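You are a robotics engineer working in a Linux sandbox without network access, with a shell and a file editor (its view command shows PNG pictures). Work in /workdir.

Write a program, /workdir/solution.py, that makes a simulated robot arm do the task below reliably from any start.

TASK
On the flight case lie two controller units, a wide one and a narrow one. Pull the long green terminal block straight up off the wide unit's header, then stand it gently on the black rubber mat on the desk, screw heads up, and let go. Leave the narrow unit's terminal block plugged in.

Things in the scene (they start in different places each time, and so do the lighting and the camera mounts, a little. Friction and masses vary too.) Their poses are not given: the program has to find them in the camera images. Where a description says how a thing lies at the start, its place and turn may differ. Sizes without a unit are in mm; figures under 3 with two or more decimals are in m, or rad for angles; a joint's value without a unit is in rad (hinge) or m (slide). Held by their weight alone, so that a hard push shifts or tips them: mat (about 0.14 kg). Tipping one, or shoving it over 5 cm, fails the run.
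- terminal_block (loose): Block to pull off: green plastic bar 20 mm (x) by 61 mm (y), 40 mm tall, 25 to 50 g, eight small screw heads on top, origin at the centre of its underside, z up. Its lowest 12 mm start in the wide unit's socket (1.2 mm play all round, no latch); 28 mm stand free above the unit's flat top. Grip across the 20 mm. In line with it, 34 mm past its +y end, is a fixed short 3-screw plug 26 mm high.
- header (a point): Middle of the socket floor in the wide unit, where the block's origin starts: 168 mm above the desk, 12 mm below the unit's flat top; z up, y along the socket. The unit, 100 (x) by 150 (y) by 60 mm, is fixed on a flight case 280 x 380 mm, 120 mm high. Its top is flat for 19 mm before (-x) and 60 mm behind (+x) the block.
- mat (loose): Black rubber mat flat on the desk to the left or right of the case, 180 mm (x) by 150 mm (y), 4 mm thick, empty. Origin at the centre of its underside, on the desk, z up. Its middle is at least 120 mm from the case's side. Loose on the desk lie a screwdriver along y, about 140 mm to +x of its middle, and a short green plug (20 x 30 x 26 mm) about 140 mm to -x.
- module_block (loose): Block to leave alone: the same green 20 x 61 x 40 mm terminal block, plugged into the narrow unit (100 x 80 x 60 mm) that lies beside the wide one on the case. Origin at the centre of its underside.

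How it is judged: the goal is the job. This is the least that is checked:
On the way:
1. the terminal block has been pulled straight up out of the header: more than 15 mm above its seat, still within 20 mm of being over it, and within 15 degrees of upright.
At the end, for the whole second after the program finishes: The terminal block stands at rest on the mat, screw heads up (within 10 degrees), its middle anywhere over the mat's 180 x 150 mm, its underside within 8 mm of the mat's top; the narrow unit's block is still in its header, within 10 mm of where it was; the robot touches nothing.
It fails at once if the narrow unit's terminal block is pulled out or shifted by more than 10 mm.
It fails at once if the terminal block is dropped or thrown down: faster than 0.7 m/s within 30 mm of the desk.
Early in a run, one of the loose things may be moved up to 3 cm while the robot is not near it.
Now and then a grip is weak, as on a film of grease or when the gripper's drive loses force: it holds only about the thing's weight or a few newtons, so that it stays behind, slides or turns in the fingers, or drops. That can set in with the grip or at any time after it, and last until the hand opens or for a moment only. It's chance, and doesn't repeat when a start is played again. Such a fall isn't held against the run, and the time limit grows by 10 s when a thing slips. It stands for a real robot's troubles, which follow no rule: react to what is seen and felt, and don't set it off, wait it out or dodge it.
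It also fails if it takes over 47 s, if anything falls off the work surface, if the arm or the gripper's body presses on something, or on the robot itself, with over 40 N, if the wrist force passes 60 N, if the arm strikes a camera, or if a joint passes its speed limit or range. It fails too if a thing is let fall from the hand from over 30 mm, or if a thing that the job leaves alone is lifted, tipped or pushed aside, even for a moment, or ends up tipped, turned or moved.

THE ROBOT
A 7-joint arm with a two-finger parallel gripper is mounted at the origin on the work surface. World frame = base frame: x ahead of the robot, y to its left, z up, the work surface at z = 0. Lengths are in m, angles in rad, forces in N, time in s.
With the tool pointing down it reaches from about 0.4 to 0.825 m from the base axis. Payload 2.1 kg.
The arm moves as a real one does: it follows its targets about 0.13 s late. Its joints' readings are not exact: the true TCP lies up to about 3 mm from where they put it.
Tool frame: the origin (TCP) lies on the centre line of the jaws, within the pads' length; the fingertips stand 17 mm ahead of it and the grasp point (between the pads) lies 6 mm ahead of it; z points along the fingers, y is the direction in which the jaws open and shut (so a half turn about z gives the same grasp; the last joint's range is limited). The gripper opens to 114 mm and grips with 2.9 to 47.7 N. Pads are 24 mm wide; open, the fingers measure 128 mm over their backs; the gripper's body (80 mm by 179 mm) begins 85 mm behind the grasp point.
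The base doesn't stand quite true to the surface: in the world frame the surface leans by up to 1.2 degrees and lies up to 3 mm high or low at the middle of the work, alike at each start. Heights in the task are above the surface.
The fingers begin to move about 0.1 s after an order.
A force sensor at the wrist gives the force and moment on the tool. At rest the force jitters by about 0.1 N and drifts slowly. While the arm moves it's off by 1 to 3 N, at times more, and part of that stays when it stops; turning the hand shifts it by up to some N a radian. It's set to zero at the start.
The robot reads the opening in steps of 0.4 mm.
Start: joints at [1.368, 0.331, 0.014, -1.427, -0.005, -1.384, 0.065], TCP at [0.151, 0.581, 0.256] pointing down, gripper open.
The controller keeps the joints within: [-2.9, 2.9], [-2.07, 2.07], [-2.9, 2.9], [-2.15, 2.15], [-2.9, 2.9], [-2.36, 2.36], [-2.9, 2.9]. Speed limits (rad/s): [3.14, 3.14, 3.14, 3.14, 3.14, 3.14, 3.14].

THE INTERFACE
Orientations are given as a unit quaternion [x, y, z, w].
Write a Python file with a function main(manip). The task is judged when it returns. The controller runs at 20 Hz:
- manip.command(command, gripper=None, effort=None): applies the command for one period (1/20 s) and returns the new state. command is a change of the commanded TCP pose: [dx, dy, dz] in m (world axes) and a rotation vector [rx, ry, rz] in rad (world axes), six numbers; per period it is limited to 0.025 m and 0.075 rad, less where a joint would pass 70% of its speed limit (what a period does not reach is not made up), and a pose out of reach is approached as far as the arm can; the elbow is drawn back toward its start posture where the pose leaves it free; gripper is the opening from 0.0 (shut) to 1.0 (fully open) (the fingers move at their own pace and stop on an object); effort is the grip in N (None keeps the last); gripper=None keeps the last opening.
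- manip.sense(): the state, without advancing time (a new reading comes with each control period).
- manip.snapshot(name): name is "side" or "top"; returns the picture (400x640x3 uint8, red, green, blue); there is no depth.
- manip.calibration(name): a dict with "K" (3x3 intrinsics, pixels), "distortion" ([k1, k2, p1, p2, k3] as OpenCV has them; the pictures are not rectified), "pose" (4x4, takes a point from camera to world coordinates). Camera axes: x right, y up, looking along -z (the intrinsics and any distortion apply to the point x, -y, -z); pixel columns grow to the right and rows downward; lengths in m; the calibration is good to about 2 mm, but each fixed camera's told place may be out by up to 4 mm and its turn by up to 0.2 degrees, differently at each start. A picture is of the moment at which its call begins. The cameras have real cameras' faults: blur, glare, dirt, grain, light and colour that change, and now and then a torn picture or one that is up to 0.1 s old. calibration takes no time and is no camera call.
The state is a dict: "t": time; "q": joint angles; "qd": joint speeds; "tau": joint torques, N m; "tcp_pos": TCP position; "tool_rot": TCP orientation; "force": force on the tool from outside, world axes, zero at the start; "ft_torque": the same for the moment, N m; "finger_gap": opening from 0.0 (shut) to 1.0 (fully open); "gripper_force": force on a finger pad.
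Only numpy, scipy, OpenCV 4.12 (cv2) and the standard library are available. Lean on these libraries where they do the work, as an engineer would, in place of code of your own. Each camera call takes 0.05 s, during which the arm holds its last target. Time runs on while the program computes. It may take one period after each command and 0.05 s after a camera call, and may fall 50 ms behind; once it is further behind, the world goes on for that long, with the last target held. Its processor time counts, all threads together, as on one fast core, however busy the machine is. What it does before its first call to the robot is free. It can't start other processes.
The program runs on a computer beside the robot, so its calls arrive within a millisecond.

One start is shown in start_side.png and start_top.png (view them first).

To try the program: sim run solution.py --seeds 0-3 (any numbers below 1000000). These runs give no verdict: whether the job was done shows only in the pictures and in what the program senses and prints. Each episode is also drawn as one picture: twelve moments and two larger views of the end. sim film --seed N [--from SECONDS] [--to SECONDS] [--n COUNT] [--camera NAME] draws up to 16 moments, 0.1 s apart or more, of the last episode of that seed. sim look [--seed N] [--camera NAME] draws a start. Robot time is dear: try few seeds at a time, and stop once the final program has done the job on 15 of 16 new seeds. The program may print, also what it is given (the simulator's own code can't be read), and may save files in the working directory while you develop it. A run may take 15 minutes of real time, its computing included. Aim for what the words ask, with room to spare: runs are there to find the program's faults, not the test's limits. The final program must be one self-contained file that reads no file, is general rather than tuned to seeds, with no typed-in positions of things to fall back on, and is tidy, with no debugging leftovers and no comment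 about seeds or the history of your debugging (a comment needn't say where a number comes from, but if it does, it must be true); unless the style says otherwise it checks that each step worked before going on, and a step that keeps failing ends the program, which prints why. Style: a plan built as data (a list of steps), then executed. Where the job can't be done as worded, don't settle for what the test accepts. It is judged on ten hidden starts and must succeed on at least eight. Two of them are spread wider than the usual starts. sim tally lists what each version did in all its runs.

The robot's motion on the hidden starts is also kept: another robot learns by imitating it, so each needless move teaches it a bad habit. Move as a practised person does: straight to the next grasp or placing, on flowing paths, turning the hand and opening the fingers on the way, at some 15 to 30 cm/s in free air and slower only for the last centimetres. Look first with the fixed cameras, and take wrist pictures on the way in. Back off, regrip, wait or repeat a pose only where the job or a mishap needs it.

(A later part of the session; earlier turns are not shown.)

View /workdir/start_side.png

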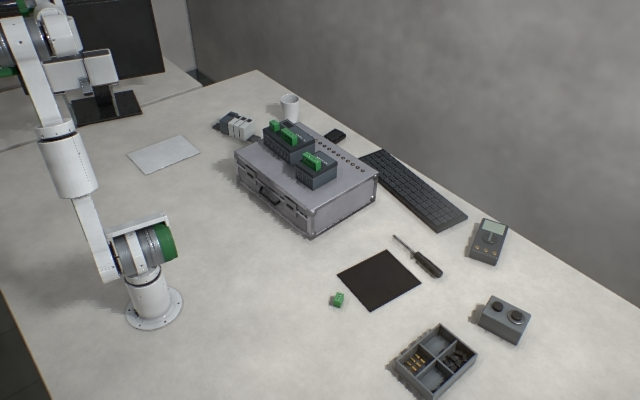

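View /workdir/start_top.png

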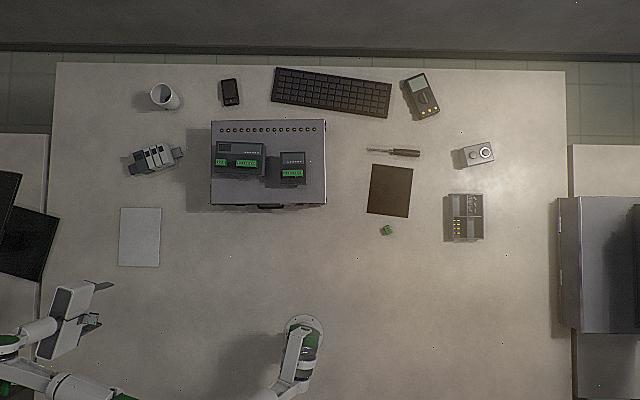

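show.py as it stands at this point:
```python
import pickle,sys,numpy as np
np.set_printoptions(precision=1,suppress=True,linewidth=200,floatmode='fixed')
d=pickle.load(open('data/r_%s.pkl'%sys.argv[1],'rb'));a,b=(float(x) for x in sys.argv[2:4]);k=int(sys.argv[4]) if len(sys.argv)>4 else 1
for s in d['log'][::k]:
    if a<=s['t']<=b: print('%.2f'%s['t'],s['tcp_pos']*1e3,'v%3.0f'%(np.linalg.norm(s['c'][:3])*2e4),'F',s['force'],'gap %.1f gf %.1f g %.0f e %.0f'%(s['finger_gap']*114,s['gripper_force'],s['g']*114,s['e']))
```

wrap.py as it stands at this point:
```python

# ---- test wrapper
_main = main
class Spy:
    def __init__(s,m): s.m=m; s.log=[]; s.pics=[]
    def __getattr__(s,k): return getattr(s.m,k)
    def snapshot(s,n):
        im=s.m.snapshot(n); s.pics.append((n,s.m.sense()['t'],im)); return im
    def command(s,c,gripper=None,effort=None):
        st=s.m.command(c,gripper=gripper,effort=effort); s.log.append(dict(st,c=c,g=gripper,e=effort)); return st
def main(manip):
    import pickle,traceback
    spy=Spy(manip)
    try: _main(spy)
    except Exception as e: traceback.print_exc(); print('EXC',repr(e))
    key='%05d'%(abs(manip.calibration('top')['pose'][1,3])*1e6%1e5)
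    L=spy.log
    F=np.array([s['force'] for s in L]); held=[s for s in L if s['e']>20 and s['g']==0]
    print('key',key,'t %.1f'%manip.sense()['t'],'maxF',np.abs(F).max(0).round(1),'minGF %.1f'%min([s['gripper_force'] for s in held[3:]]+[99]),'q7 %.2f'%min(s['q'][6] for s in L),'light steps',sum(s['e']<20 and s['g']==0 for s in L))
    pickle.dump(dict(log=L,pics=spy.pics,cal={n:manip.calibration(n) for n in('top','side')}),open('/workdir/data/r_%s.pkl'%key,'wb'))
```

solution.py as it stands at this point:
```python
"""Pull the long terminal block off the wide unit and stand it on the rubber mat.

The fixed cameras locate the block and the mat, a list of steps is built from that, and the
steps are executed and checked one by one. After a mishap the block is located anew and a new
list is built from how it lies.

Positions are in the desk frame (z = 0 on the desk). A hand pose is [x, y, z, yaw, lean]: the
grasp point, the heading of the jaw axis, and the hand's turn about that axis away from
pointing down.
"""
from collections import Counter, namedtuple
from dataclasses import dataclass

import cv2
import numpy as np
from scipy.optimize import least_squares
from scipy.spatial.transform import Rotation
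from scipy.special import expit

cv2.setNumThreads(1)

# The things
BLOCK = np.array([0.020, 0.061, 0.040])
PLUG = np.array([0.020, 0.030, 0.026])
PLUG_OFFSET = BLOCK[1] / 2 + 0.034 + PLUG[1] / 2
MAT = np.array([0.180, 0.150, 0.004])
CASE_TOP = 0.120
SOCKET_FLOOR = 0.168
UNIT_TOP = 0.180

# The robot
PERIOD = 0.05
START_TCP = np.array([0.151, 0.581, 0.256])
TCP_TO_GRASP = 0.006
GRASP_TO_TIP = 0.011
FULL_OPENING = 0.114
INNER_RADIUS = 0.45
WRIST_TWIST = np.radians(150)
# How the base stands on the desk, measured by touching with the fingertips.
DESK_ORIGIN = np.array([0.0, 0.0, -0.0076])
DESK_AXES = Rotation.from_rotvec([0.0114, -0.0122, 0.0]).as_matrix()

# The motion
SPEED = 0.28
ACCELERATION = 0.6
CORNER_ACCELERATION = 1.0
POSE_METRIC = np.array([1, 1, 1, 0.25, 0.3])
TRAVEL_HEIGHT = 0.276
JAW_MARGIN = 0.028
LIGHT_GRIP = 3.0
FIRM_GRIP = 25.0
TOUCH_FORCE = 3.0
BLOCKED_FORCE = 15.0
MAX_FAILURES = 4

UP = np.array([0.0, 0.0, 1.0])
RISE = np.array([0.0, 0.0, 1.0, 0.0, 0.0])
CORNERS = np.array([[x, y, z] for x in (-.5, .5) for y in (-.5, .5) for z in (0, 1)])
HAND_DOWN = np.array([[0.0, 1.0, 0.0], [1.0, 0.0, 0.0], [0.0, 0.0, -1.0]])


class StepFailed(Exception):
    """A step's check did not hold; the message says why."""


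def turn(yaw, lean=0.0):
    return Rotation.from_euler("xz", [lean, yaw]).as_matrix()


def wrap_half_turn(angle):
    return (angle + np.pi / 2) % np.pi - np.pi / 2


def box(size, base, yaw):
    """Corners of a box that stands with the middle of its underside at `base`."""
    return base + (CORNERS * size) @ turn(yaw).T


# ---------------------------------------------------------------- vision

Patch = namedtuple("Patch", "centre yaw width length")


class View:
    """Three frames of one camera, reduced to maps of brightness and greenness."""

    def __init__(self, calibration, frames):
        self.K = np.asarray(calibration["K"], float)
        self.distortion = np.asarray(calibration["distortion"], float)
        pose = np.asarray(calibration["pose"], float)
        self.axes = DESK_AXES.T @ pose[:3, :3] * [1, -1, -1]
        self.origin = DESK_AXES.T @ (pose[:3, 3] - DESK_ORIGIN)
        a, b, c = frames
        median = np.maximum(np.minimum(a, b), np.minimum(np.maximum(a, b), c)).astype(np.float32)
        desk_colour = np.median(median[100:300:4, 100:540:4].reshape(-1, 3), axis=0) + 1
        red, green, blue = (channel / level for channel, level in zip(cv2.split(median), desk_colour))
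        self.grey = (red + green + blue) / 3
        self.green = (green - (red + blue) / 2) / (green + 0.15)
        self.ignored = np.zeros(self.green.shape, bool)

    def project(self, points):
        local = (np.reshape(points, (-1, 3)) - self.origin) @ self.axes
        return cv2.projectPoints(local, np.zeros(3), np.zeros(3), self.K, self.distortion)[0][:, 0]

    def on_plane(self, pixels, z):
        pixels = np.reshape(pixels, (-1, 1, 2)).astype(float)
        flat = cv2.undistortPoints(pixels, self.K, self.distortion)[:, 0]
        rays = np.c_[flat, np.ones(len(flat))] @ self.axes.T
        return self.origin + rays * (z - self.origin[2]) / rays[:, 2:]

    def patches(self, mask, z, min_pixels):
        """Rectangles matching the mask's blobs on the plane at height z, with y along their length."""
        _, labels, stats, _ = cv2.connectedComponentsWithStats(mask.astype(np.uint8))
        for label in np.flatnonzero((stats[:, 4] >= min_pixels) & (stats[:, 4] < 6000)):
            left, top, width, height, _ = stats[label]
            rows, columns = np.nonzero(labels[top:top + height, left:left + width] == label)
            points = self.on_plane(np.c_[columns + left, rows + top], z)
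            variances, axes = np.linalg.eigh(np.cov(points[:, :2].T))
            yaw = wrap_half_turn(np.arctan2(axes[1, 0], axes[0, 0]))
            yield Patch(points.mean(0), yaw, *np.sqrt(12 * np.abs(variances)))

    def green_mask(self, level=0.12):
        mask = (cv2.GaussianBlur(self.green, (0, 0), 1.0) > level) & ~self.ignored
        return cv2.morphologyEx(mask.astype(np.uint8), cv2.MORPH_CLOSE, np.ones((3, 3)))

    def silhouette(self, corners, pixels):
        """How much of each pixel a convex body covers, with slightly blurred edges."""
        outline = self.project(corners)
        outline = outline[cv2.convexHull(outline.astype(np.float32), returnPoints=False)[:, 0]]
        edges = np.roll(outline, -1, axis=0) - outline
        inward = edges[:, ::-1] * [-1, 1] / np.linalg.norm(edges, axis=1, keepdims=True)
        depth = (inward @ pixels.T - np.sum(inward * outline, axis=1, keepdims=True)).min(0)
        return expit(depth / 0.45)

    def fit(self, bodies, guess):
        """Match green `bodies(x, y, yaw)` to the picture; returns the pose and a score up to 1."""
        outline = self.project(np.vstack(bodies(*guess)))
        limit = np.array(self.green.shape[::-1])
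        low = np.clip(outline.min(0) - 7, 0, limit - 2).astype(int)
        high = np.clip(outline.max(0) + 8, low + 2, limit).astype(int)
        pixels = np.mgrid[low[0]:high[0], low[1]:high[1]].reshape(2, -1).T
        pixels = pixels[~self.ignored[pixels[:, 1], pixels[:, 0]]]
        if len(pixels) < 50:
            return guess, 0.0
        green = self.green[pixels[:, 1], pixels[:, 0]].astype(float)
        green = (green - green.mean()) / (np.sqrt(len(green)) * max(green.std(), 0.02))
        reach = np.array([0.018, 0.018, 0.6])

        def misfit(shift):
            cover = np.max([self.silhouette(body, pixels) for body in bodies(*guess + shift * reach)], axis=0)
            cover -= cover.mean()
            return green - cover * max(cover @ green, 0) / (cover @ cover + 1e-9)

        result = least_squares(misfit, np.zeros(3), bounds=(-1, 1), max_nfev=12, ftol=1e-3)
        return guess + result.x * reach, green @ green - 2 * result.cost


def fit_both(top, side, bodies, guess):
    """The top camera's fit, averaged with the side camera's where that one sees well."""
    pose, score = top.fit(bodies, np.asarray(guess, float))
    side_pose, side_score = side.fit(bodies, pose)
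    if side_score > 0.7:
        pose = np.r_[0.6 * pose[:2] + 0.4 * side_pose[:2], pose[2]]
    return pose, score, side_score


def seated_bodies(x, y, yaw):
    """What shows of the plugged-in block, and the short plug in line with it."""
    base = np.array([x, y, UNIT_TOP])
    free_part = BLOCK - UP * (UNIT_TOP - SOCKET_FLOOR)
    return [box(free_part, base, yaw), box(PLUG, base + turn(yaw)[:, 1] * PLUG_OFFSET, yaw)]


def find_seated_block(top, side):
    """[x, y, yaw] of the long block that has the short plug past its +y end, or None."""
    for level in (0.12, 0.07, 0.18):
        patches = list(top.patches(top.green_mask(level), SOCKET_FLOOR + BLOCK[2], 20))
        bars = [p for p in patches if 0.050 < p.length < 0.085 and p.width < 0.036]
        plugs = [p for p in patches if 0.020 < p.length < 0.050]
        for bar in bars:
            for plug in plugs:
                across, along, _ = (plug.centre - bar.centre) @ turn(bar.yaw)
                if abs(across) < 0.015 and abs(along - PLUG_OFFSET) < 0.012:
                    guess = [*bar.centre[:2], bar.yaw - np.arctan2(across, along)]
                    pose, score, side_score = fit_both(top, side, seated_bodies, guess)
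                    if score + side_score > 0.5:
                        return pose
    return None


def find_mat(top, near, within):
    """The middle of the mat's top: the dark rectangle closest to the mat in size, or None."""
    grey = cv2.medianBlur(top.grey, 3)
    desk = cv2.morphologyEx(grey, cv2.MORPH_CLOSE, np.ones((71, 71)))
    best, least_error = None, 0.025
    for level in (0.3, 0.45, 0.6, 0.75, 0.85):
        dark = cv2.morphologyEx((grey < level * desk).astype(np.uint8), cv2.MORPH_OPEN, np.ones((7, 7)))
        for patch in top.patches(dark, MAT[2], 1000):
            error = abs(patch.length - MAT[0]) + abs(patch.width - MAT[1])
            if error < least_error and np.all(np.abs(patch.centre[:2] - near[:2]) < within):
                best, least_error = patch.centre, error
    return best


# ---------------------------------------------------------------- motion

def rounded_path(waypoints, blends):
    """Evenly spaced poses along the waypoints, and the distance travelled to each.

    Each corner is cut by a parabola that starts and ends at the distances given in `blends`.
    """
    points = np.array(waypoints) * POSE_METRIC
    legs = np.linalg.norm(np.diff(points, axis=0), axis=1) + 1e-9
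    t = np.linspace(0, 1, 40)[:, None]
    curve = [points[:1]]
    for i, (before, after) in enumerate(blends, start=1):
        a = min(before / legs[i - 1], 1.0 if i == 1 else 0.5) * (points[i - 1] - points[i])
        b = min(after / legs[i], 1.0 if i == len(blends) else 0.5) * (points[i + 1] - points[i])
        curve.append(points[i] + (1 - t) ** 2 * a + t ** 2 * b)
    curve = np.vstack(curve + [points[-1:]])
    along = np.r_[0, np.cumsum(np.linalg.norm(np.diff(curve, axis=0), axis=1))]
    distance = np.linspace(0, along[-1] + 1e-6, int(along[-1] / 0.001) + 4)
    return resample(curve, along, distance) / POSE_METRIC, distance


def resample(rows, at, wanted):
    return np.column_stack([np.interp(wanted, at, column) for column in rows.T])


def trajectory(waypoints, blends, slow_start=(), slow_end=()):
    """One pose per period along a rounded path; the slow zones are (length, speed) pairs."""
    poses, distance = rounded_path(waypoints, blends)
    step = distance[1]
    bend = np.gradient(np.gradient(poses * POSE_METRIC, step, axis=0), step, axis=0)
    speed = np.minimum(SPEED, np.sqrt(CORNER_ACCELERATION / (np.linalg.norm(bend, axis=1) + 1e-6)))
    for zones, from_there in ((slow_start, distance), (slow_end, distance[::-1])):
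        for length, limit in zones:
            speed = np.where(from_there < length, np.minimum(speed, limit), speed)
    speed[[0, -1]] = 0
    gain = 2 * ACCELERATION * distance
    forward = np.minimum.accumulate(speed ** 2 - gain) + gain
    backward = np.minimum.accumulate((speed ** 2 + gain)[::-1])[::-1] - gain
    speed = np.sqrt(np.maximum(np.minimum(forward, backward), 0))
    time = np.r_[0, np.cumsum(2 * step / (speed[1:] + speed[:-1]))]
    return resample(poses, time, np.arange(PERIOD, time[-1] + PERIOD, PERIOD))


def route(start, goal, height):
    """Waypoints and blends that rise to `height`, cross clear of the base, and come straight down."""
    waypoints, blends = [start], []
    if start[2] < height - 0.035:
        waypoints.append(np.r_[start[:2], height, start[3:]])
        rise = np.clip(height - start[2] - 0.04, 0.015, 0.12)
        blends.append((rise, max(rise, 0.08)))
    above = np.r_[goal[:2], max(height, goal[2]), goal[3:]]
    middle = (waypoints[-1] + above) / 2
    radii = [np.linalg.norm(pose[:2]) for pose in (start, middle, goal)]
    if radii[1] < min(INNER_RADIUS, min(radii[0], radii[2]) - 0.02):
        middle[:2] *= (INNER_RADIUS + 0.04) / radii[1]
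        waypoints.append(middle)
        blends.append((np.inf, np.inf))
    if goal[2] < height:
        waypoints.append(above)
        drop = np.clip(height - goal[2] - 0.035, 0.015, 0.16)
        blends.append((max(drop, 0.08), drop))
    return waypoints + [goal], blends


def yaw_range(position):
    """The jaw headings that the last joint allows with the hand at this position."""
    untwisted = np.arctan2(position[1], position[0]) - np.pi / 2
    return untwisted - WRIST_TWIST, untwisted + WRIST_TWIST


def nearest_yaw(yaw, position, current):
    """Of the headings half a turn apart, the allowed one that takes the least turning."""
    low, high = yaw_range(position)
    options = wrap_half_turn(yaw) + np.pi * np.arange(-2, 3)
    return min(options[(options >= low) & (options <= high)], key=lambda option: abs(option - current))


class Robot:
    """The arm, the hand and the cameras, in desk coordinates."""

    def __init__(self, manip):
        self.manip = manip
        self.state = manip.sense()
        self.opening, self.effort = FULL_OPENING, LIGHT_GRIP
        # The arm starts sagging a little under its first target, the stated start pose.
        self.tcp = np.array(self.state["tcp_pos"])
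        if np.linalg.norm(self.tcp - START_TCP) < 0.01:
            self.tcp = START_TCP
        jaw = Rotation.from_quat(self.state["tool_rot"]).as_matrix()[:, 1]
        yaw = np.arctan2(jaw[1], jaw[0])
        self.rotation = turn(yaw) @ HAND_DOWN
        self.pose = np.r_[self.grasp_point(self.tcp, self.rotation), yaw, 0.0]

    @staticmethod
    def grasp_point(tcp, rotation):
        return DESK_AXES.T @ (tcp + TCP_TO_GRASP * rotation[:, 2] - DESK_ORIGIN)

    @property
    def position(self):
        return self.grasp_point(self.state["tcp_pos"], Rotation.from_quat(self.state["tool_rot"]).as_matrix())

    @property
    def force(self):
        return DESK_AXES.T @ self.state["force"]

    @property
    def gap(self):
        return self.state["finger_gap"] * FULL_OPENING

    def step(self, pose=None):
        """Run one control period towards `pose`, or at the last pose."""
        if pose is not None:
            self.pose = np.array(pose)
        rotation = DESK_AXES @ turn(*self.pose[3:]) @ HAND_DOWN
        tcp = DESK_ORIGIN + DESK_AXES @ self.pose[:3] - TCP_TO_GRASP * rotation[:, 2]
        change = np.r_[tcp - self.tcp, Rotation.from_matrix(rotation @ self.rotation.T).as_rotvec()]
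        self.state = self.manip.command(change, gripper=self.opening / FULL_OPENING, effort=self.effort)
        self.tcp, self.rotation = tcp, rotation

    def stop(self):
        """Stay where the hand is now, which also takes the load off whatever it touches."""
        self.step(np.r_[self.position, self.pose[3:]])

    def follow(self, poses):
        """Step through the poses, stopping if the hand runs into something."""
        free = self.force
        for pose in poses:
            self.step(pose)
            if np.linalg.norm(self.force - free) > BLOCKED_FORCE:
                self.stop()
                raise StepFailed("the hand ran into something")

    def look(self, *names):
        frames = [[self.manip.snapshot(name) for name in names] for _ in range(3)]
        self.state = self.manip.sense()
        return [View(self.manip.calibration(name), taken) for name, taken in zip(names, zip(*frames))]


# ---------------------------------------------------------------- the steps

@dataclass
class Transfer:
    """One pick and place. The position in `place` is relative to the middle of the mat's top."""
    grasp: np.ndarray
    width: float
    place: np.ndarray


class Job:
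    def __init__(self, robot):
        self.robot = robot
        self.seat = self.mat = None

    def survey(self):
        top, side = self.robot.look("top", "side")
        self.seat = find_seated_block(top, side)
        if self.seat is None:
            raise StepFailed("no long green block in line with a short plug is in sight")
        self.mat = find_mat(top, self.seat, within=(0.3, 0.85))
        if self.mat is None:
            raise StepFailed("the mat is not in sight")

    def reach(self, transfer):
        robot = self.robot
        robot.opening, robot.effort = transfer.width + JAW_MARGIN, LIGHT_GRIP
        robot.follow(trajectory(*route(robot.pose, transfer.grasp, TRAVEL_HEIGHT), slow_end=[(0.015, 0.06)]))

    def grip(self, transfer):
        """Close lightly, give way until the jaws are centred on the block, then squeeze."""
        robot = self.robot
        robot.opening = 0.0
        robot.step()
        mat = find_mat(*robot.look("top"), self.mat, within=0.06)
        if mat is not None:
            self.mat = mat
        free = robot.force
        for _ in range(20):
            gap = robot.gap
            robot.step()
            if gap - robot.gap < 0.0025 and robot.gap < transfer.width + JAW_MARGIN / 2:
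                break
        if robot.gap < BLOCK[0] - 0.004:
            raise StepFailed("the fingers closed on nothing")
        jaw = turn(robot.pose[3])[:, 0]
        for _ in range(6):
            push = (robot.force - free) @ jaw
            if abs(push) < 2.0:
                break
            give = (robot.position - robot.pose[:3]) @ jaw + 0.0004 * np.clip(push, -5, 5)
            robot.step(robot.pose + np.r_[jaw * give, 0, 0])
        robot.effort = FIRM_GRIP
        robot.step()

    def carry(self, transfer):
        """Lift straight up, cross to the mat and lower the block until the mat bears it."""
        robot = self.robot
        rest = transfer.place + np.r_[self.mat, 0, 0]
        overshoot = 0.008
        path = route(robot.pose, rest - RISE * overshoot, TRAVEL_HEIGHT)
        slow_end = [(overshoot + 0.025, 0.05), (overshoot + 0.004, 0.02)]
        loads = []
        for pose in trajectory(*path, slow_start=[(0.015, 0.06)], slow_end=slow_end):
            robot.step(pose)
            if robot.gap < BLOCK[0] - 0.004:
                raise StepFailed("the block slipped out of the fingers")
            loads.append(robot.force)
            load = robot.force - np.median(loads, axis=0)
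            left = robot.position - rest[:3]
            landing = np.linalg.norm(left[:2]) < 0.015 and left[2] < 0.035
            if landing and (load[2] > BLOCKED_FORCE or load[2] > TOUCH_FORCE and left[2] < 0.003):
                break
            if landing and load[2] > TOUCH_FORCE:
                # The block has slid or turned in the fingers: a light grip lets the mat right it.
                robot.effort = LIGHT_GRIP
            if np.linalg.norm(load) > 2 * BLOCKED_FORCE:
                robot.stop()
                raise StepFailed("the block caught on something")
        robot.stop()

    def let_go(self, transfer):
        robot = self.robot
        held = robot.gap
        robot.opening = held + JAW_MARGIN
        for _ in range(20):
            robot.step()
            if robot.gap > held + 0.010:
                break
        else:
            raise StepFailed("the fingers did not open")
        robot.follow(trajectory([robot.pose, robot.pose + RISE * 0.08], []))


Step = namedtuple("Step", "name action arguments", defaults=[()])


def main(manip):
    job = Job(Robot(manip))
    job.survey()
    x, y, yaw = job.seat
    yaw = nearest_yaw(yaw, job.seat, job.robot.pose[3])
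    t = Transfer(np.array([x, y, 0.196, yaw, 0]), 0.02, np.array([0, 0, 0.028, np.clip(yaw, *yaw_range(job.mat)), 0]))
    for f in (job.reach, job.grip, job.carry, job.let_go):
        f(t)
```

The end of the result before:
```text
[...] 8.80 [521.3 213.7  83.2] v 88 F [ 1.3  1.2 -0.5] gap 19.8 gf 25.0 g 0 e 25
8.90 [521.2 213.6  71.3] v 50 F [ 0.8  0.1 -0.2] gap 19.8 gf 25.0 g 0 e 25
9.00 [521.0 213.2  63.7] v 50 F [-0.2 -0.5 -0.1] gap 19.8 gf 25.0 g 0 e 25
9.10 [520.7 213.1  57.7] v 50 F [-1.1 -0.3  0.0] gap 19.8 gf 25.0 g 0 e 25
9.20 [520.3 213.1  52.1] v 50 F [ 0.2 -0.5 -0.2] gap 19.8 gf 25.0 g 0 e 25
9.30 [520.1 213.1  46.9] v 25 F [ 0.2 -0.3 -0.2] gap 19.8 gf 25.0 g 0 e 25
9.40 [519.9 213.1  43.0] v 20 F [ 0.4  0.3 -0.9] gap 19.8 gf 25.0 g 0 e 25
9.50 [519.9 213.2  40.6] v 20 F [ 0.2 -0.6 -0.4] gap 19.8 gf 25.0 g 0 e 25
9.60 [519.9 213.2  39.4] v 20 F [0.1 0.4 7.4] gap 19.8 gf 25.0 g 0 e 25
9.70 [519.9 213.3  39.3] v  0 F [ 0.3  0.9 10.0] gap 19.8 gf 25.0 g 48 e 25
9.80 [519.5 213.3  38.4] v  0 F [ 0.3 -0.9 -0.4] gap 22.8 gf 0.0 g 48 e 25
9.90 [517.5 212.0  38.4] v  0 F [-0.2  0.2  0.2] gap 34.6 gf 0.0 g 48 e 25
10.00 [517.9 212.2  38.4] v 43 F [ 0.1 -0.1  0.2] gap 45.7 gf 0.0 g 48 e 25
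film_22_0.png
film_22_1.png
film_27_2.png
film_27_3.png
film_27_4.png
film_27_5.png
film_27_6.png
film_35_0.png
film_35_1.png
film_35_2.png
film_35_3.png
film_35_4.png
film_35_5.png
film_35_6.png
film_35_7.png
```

```bash
cd /workdir; python3 - <<'E'
s=open('solution.py').read()
i=s.index('# ---------------------------------------------------------------- the steps')
head=s[:i]
head=head.replace('''def find_mat(''','''def ignore_known(view, first_view, seat):
    """Blank out what was green in the first picture, except for the block itself."""
    known = cv2.dilate(first_view.green_mask(), np.ones((3, 3)))
    outline = first_view.project(seated_bodies(*seat)[0]).round().astype(np.int32)
    own = cv2.fillConvexPoly(np.zeros_like(known), cv2.convexHull(outline), 1)
    view.ignored = known > cv2.dilate(own, np.ones((9, 9)))


def find_loose_block(top, side, near):
    """The best-fitting way for the block to rest on the desk, the case or a unit, or None."""
    def distance(patch):
        return np.linalg.norm(patch.centre[:2] - near[:2])

    best, best_score = None, 0.45
    patches = [p for p in top.patches(top.green_mask(), CASE_TOP, 40) if p.length < 0.1 and distance(p) < 0.45]
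    for patch in sorted(patches, key=distance)[:3]:
        for floor in (MAT[2], CASE_TOP, UNIT_TOP):
            centre = top.on_plane(top.project(patch.centre), floor + BLOCK[0])[0]
            for size, yaw in ((STANDING, 0), (FLAT, 0), (ON_END, 0), (ON_END, np.pi / 2)):
                def bodies(x, y, yaw):
                    return [box(size, [x, y, floor], yaw)]

                pose, score, side_score = fit_both(top, side, bodies, [*centre[:2], patch.yaw + yaw])
                # What the side camera cannot see lies on the desk, behind the case.
                score += max(side_score, 0.25 if floor < CASE_TOP else 0)
                if score > best_score:
                    best, best_score = Resting(np.r_[pose[:2], floor], wrap_half_turn(pose[2]), size), score
    return best


def heads_direction(top, side, block, seat_yaw):
    """Which way the screw heads of a loose block face, as a unit vector in its own frame."""
    return UP


def find_mat(''')
head=head.replace('''Patch = namedtuple("Patch", "centre yaw width length")
''','''Patch = namedtuple("Patch", "centre yaw width length")
Resting = namedtuple("Resting", "base yaw size")
''')
head=head.replace('''PLUG = np''','''STANDING, FLAT, ON_END = BLOCK, BLOCK[[2, 1, 0]], BLOCK[[0, 2, 1]]
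PLUG = np''',1)
head=head.replace('''class StepFailed(Exception):
    """A step's check did not hold; the message says why."""
''','''class StepFailed(Exception):
    """A step's check did not hold; the message says why."""


class WeakGrip(StepFailed):
    """The grip gave way before the block had left its place."""
''')
head=head.replace('''    def stop(self):''','''    def give_way(self, free_force):
        """The horizontal position at which a sideways push on the hand eases off."""
        return (self.position + 0.0004 * np.clip(self.force - free_force, -5, 5))[:2]

    def stop(self):''')
tail='''# ---------------------------------------------------------------- the steps

@dataclass
class Transfer:
    """One pick and place. The position in `place` is relative to the middle of the mat's top."""
    grasp: np.ndarray
    width: float
    place: np.ndarray
    height: float = TRAVEL_HEIGHT


class Job:
    """What is known of the scene, and the actions that plans are made of."""

    def __init__(self, robot):
        self.robot = robot
        self.first_views = self.seat = self.mat = self.block = self.heads = None
        self.free_force = np.zeros(3)
        self.done = False

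    def survey(self):
        self.first_views = top, side = self.robot.look("top", "side")
        self.seat = find_seated_block(top, side)
        if self.seat is None:
            raise StepFailed("no long green block in line with a short plug is in sight")
        self.mat = find_mat(top, self.seat, within=(0.3, 0.85))
        if self.mat is None:
            raise StepFailed("the mat is not in sight")
        self.block, self.heads = Resting(np.r_[self.seat[:2], SOCKET_FLOOR], self.seat[2], STANDING), UP

    def reach(self, transfer):
        robot = self.robot
        robot.opening, robot.effort = transfer.width + JAW_MARGIN, LIGHT_GRIP
        robot.follow(trajectory(*route(robot.pose, transfer.grasp, transfer.height), slow_end=[(0.015, 0.06)]))

    def grip(self, transfer):
        """Close lightly, give way until the jaws are centred on the block, then squeeze."""
        robot = self.robot
        robot.opening, robot.effort = 0.0, LIGHT_GRIP
        opened = robot.gap
        robot.step()
        mat = find_mat(*robot.look("top"), self.mat, within=0.06)
        if mat is not None:
            self.mat = mat
        self.free_force = robot.force
        for _ in range(20):
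            gap = robot.gap
            robot.step()
            if gap - robot.gap < 0.0025 and robot.gap < opened - 0.004:
                break
        if robot.gap < EMPTY_GAP:
            raise StepFailed("the fingers closed on nothing")
        for _ in range(6):
            if np.linalg.norm((robot.force - self.free_force)[:2]) < 2.0:
                break
            robot.step(np.r_[robot.give_way(self.free_force), robot.pose[2:]])
        robot.effort = FIRM_GRIP
        robot.step(np.r_[robot.give_way(self.free_force), robot.pose[2:]])

    def carry(self, transfer):
        """Pull straight up, cross to the mat and lower the block until the mat bears it."""
        robot = self.robot
        start, rest = robot.pose, transfer.place + np.r_[self.mat, 0, 0]
        path = route(start, rest - RISE * OVERTRAVEL, transfer.height)
        slow_end = [(OVERTRAVEL + 0.025, 0.05), (OVERTRAVEL + 0.004, 0.02)]
        forces, shift, pulling = [], np.zeros(5), True
        for pose in trajectory(*path, slow_start=[(0.015, 0.06)], slow_end=slow_end):
            pulling = pulling and robot.position[2] - start[2] < UNIT_TOP - SOCKET_FLOOR - 0.002
            if pulling:
                shift[:2] = np.clip(robot.give_way(self.free_force) - pose[:2], -0.004, 0.004)
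            robot.step(pose + shift)
            forces.append(robot.force)
            load = robot.force - np.median(forces, axis=0)
            if robot.gap < EMPTY_GAP:
                self.block = self.block._replace(base=robot.position)
                raise StepFailed("the block slipped out of the fingers")
            if pulling and robot.state["gripper_force"] < FIRM_GRIP / 4:
                raise WeakGrip("the grip gave way")
            if np.linalg.norm(load) > 2 * BLOCKED_FORCE:
                robot.stop()
                raise StepFailed("the block caught on something")
            left = robot.position - rest[:3]
            if not pulling and np.linalg.norm(left[:2]) < 0.015 and left[2] < 0.035 and load[2] > TOUCH_FORCE:
                if left[2] < 0.003 or load[2] > BLOCKED_FORCE:
                    break
                # The block has slid or turned in the fingers: a light grip lets the mat right it.
                robot.effort = LIGHT_GRIP
        robot.stop()
        self.block = Resting(np.r_[robot.position[:2], MAT[2]], robot.pose[3], STANDING)

    def open_hand(self):
        robot = self.robot
        robot.opening = min(max(robot.gap, BLOCK[0]) + JAW_MARGIN, FULL_OPENING)
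        for _ in range(20):
            robot.step()
            if robot.gap > robot.opening - JAW_MARGIN + 0.010:
                return
        raise StepFailed("the fingers did not open")

    def lower(self, transfer):
        """Go back down to the height of the grasp."""
        robot = self.robot
        goal = np.r_[robot.pose[:2], transfer.grasp[2], robot.pose[3:]]
        robot.follow(trajectory([robot.pose, goal], [], slow_end=[(0.03, 0.06)]))

    def withdraw(self):
        robot = self.robot
        robot.follow(trajectory([robot.pose, robot.pose + RISE * 0.08], []))

    def check_standing(self):
        """From the side, the block must look more like standing where it was put than toppled."""
        side, = self.robot.look("side")
        base, yaw, _ = self.block
        scores = [side.fit(lambda x, y, yaw: [box(size, [x, y, MAT[2]], yaw)], np.r_[base[:2], yaw])[1]
                  for size in (STANDING, FLAT, ON_END)]
        print(scores)
        if scores[0] < max(0.5, *scores[1:]):
            raise StepFailed("the block is not seen standing on the mat")
        self.done = True

    def stand_aside(self):
        """Swing the arm to where it hides the block from neither camera."""
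        robot = self.robot
        robot.opening = max(robot.opening, BLOCK[0] + JAW_MARGIN)
        bearing = np.arctan2(self.block.base[1], self.block.base[0]) + 0.6
        goal = np.r_[0.55 * np.cos(bearing), 0.55 * np.sin(bearing), TRAVEL_HEIGHT, 0, 0]
        goal[3] = np.clip(robot.pose[3], *yaw_range(goal))
        robot.follow(trajectory(*route(robot.pose, goal, TRAVEL_HEIGHT)))

    def find_again(self):
        top, side = self.robot.look("top", "side")
        seat = find_seated_block(top, side)
        if seat is not None and np.linalg.norm(seat[:2] - self.seat[:2]) < 0.004:
            self.block, self.heads = Resting(np.r_[seat[:2], SOCKET_FLOOR], seat[2], STANDING), UP
            return
        for view, first_view in zip((top, side), self.first_views):
            ignore_known(view, first_view, self.seat)
        block = find_loose_block(top, side, self.block.base)
        print(block)
        if block is None:
            raise StepFailed("the block is not in sight")
        self.block, self.heads = block, heads_direction(top, side, block, self.seat[2])


def main(manip):
    job = Job(Robot(manip))
    job.survey()
    x, y, yaw = job.seat
    yaw = nearest_yaw(yaw, job.seat, job.robot.pose[3])
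    t = Transfer(np.array([x, y, 0.196, yaw, 0]), 0.02, np.array([0, 0, 0.028, np.clip(yaw, *yaw_range(job.mat)), 0]))
    try:
        for f in (job.reach, job.grip, job.carry):
            f(t)
        job.open_hand(); job.withdraw(); job.check_standing()
    except StepFailed as e:
        print(e)
        job.stand_aside(); job.find_again()
'''
head=head.replace("JAW_MARGIN = 0.028\n","JAW_MARGIN = 0.028\nEMPTY_GAP = 0.016\nOVERTRAVEL = 0.008\n")
open('solution.py','w').write(head+tail)
w=open('wrap.py').read()
w=w.replace('''        st=s.m.command(c,gripper=gripper,effort=effort);''','''        g=gripper
        if DROP:
            if effort>20 and gripper==0 and s.n>=0: s.n+=1
            if s.at is None: s.at=int(DROP[0]+(abs(s.m.calibration('top')['pose'][0,3])*1e6+DROP[2])%(DROP[1]-DROP[0]))
            if s.at<=s.n<s.at+3: g=.0225/.114
            if s.n==s.at+3: s.n=-1; print('injected drop at step',s.at,s.m.sense()['tcp_pos'].round(3))
        st=s.m.command(c,gripper=g,effort=effort);''').replace("s.pics=[]","s.pics=[]; s.n=0; s.at=None")
open('wrap.py','w').write(w)
E
mk(){ (cat solution.py; echo "DROP=$1"; cat wrap.py) > test.py; }; mk "(10,50,0)"; sim run test.py --seeds 0-7 | grep -v -e drawn -e printed
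```

```text
seed 0: ran (9.12 s, 0.17 s of it while the program computed)
  peaks (forces smoothed over 0.04 s; joint_speed as a share of its limit): {'wrist_N': 3.88, 'joint_speed': 0.21}
    injected drop at step 32 [ 0.498 -0.079  0.259]
    the block slipped out of the fingers
    Resting(base=array([ 0.58507262, -0.01381478,  0.004     ]), yaw=np.float64(0.42505517385576663), size=array([0.02 , 0.061, 0.04 ]))
    key 65668 t 7.8 maxF [2.9 2.4 4.3] minGF 0.0 q7 -1.58 light steps 5
seed 1: ran (9.94 s, 0.19 s of it while the program computed)
  peaks (forces smoothed over 0.04 s; joint_speed as a share of its limit): {'wrist_N': 4.77, 'joint_speed': 0.26}
    injected drop at step 30 [0.551 0.102 0.285]
    the block slipped out of the fingers
    Resting(base=array([0.41246176, 0.11867656, 0.004     ]), yaw=np.float64(0.40996046940757536), size=array([0.04 , 0.061, 0.02 ]))
    key 56110 t 8.6 maxF [7.  3.1 4. ] minGF 0.0 q7 -1.98 light steps 11
seed 2: ran (7.15 s, 0.05 s of it while the program computed)
  peaks (forces smoothed over 0.04 s; joint_speed as a share of its limit): {'wrist_N': 6.38, 'joint_speed': 0.2}
    the grip gave way
    key 38236 t 5.8 maxF [4.9 2.1 6.4] minGF 99.0 q7 -0.92 light steps 7
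seed 3: ran (9.8 s, 0.15 s of it while the program computed)
  peaks (forces smoothed over 0.04 s; joint_speed as a share of its limit): {'wrist_N': 3.47, 'joint_speed': 0.29}
    injected drop at step 30 [ 0.463 -0.03   0.281]
    the block slipped out of the fingers
    Resting(base=array([ 0.46055908, -0.01763775,  0.18      ]), yaw=np.float64(-0.06563211860923257), size=array([0.02 , 0.061, 0.04 ]))
    key 55173 t 8.5 maxF [3.7 3.8 2.8] minGF 0.0 q7 -2.06 light steps 5
seed 4: ran (8.32 s, 0.17 s of it while the program computed)
  peaks (forces smoothed over 0.04 s; joint_speed as a share of its limit): {'wrist_N': 5.71, 'joint_speed': 0.23}
    injected drop at step 22 [0.461 0.067 0.283]
    the block slipped out of the fingers
    Resting(base=array([0.68357214, 0.12480884, 0.004     ]), yaw=np.float64(0.6367024495273927), size=array([0.04 , 0.061, 0.02 ]))
    key 68971 t 7.0 maxF [4.5 3.2 5.8] minGF 0.0 q7 -1.45 light steps 5
seed 5: ran (9.52 s, 0.22 s of it while the program computed)
  peaks (forces smoothed over 0.04 s; joint_speed as a share of its limit): {'wrist_N': 2.8, 'joint_speed': 0.25}
    injected drop at step 14 [ 0.407 -0.345  0.255]
    the block slipped out of the fingers
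    Resting(base=array([ 0.43411265, -0.35281688,  0.18      ]), yaw=np.float64(-0.36858192578889026), size=array([0.04 , 0.061, 0.02 ]))
    key 43516 t 8.2 maxF [3.7 3.2 3.4] minGF 0.0 q7 -2.28 light steps 5
seed 6: ran (7.74 s, 0.19 s of it while the program computed)
  peaks (forces smoothed over 0.04 s; joint_speed as a share of its limit): {'wrist_N': 3.66, 'joint_speed': 0.22}
    injected drop at step 12 [0.523 0.326 0.249]
    the block slipped out of the fingers
    Resting(base=array([0.56075978, 0.31581773, 0.18      ]), yaw=np.float64(0.17616790453926523), size=array([0.04 , 0.061, 0.02 ]))
    key 70025 t 6.4 maxF [3.5 2.8 3.8] minGF 0.0 q7 -1.03 light steps 5
seed 7: ran (10.14 s, 0.19 s of it while the program computed)
  peaks (forces smoothed over 0.04 s; joint_speed as a share of its limit): {'wrist_N': 3.19, 'joint_speed': 0.24}
    injected drop at step 21 [ 0.419 -0.312  0.279]
    the block slipped out of the fingers
    Resting(base=array([ 0.42045013, -0.26316353,  0.12      ]), yaw=np.float64(-0.2867869286666891), size=array([0.02 , 0.04 , 0.061]))
    key 64290 t 8.8 maxF [4.6 3.2 2.7] minGF 0.0 q7 -2.30 light steps 8
8 run
```

```bash
cd /workdir; cat > crop.py <<'E'
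import sys,pickle,numpy as np,cv2
from solution import *
def views(d,k):
    out=[]
    for n in('top','side'):
        p=[im for m,t,im in d['pics'] if m==n]
        fr=p[:3] if k==0 else p[-3:]
        v=View(d['cal'][n],fr); v.rgb=np.median(fr,0).astype('u1'); out.append(v)
    return out
def load(key):
    d=pickle.load(open('data/r_%s.pkl'%key,'rb')); v0=views(d,0); seat=find_seated_block(*v0); v=views(d,1)
    for a,b in zip(v,v0): ignore_known(a,b,seat)
    near=[s['tcp_pos'] for s in d['log'] if s['finger_gap']<.14][0]
    return d,v,seat,near
if __name__=='__main__':
  rows=[]
  for key in sys.argv[1:]:
    d,v,seat,near=load(key); b=find_loose_block(*v,near)
    row=[cv2.resize(v[0].rgb,(480,300))]
    for w in v:
        c=w.project(box(b.size,b.base,b.yaw)); u,x=c.mean(0).astype(int)
        im=cv2.resize(w.rgb[x-25:x+25,u-25:u+25],None,fx=6,fy=6,interpolation=cv2.INTER_CUBIC)
        for p in c: cv2.circle(im,tuple(((p-[u-25,x-25]+.5)*6).astype(int)),1,(255,0,0),-1)
        g=cv2.resize(np.clip(w.green[x-25:x+25,u-25:u+25]*400+40,0,255).astype('u1'),None,fx=6,fy=6,interpolation=0)
        row+=[im,np.dstack([g]*3)]
    rows.append(np.hstack(row))
  cv2.imwrite('z.png',np.vstack(rows)[...,::-1])
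E
python3 crop.py 65668 56110 55173 68971 43516 70025 64290; python3 show.py 38236 2.4 4; mkdir -p data/drop1; cp data/r_* data/drop1
```

View /workdir/z.png

```text
2.40 [515.9 281.3 261.7] v185 F [-1.1  0.2  1.0] gap 47.9 gf 0.0 g 48 e 3
2.45 [520.4 278.7 254.6] v158 F [ 0.3 -0.6  0.3] gap 47.9 gf 0.0 g 48 e 3
2.50 [522.1 277.5 246.2] v128 F [ 0.5 -0.5 -0.2] gap 47.9 gf 0.0 g 48 e 3
2.55 [522.8 277.3 238.4] v 98 F [-0.6 -0.5  0.6] gap 47.9 gf 0.0 g 48 e 3
2.60 [522.9 277.5 231.5] v 69 F [ 0.7 -0.0  0.1] gap 47.9 gf 0.0 g 48 e 3
2.65 [522.7 277.9 225.8] v 60 F [ 0.3  0.4 -0.9] gap 47.9 gf 0.0 g 48 e 3
2.70 [522.5 278.5 221.2] v 60 F [-0.1 -0.3 -0.3] gap 47.9 gf 0.0 g 48 e 3
2.75 [522.4 279.0 217.4] v 60 F [ 0.3  0.9 -1.0] gap 47.9 gf 0.0 g 48 e 3
2.80 [522.3 279.3 214.0] v 59 F [-0.3 -0.1 -1.1] gap 47.9 gf 0.0 g 48 e 3
2.85 [522.2 279.5 210.7] v 33 F [-0.4  0.5 -0.3] gap 47.9 gf 0.0 g 48 e 3
2.90 [522.1 279.5 207.8] v 13 F [-0.4  0.8 -0.7] gap 47.9 gf 0.0 g 48 e 3
2.95 [522.0 279.5 205.8] v  0 F [ 0.1 -0.3 -0.1] gap 47.9 gf 0.0 g 0 e 3
3.15 [522.2 279.5 203.8] v  0 F [ 0.6 -0.2  0.2] gap 33.5 gf 0.0 g 0 e 3
3.20 [521.9 279.4 203.7] v  0 F [ 1.2 -0.6  2.9] gap 26.6 gf 2.0 g 0 e 3
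3.25 [518.6 279.1 203.5] v  0 F [-4.9 -0.7  3.8] gap 20.2 gf 4.2 g 0 e 3
3.30 [518.8 280.2 203.4] v  0 F [-2.2 -1.1  5.1] gap 20.2 gf 3.0 g 0 e 3
3.35 [518.8 280.3 203.3] v 95 F [-3.4 -1.0  6.4] gap 20.2 gf 3.0 g 0 e 3
3.40 [518.7 280.4 202.8] v 10 F [-1.4 -0.4  5.2] gap 20.2 gf 3.0 g 0 e 3
3.45 [518.5 280.7 201.9] v 15 F [0.1 0.0 0.1] gap 20.2 gf 2.5 g 0 e 25
3.50 [518.4 280.9 201.5] v 20 F [ 0.3 -0.3  0.3] gap 20.2 gf 2.4 g 0 e 25
3.55 [518.3 281.1 201.6] v 17 F [ 0.5 -0.2 -0.1] gap 20.2 gf 2.4 g 48 e 25
3.60 [518.4 281.1 202.0] v 43 F [ 0.3 -0.2  0.1] gap 20.2 gf 2.4 g 48 e 25
3.65 [518.2 280.8 202.9] v 75 F [ 0.8 -0.5  0.1] gap 22.8 gf 0.0 g 48 e 25
3.70 [516.6 279.7 204.3] v105 F [ 0.4 -0.8 -0.4] gap 28.5 gf 0.0 g 48 e 25
3.75 [515.6 278.9 207.7] v135 F [-0.2  0.2 -0.0] gap 34.6 gf 0.0 g 48 e 25
3.80 [515.2 278.6 213.0] v165 F [0.4 0.8 0.7] gap 41.5 gf 0.0 g 48 e 25
3.85 [515.8 278.9 220.0] v195 F [-0.5 -0.0  1.4] gap 45.7 gf 0.0 g 48 e 25
3.90 [516.8 279.4 228.3] v189 F [-0.3  0.8  0.5] gap 47.2 gf 0.0 g 48 e 25
3.95 [518.0 280.1 237.3] v169 F [1.4 0.5 0.5] gap 47.6 gf 0.0 g 48 e 25
4.00 [517.8 280.1 246.3] v170 F [ 1.3  1.5 -0.1] gap 47.9 gf 0.0 g 48 e 25
```

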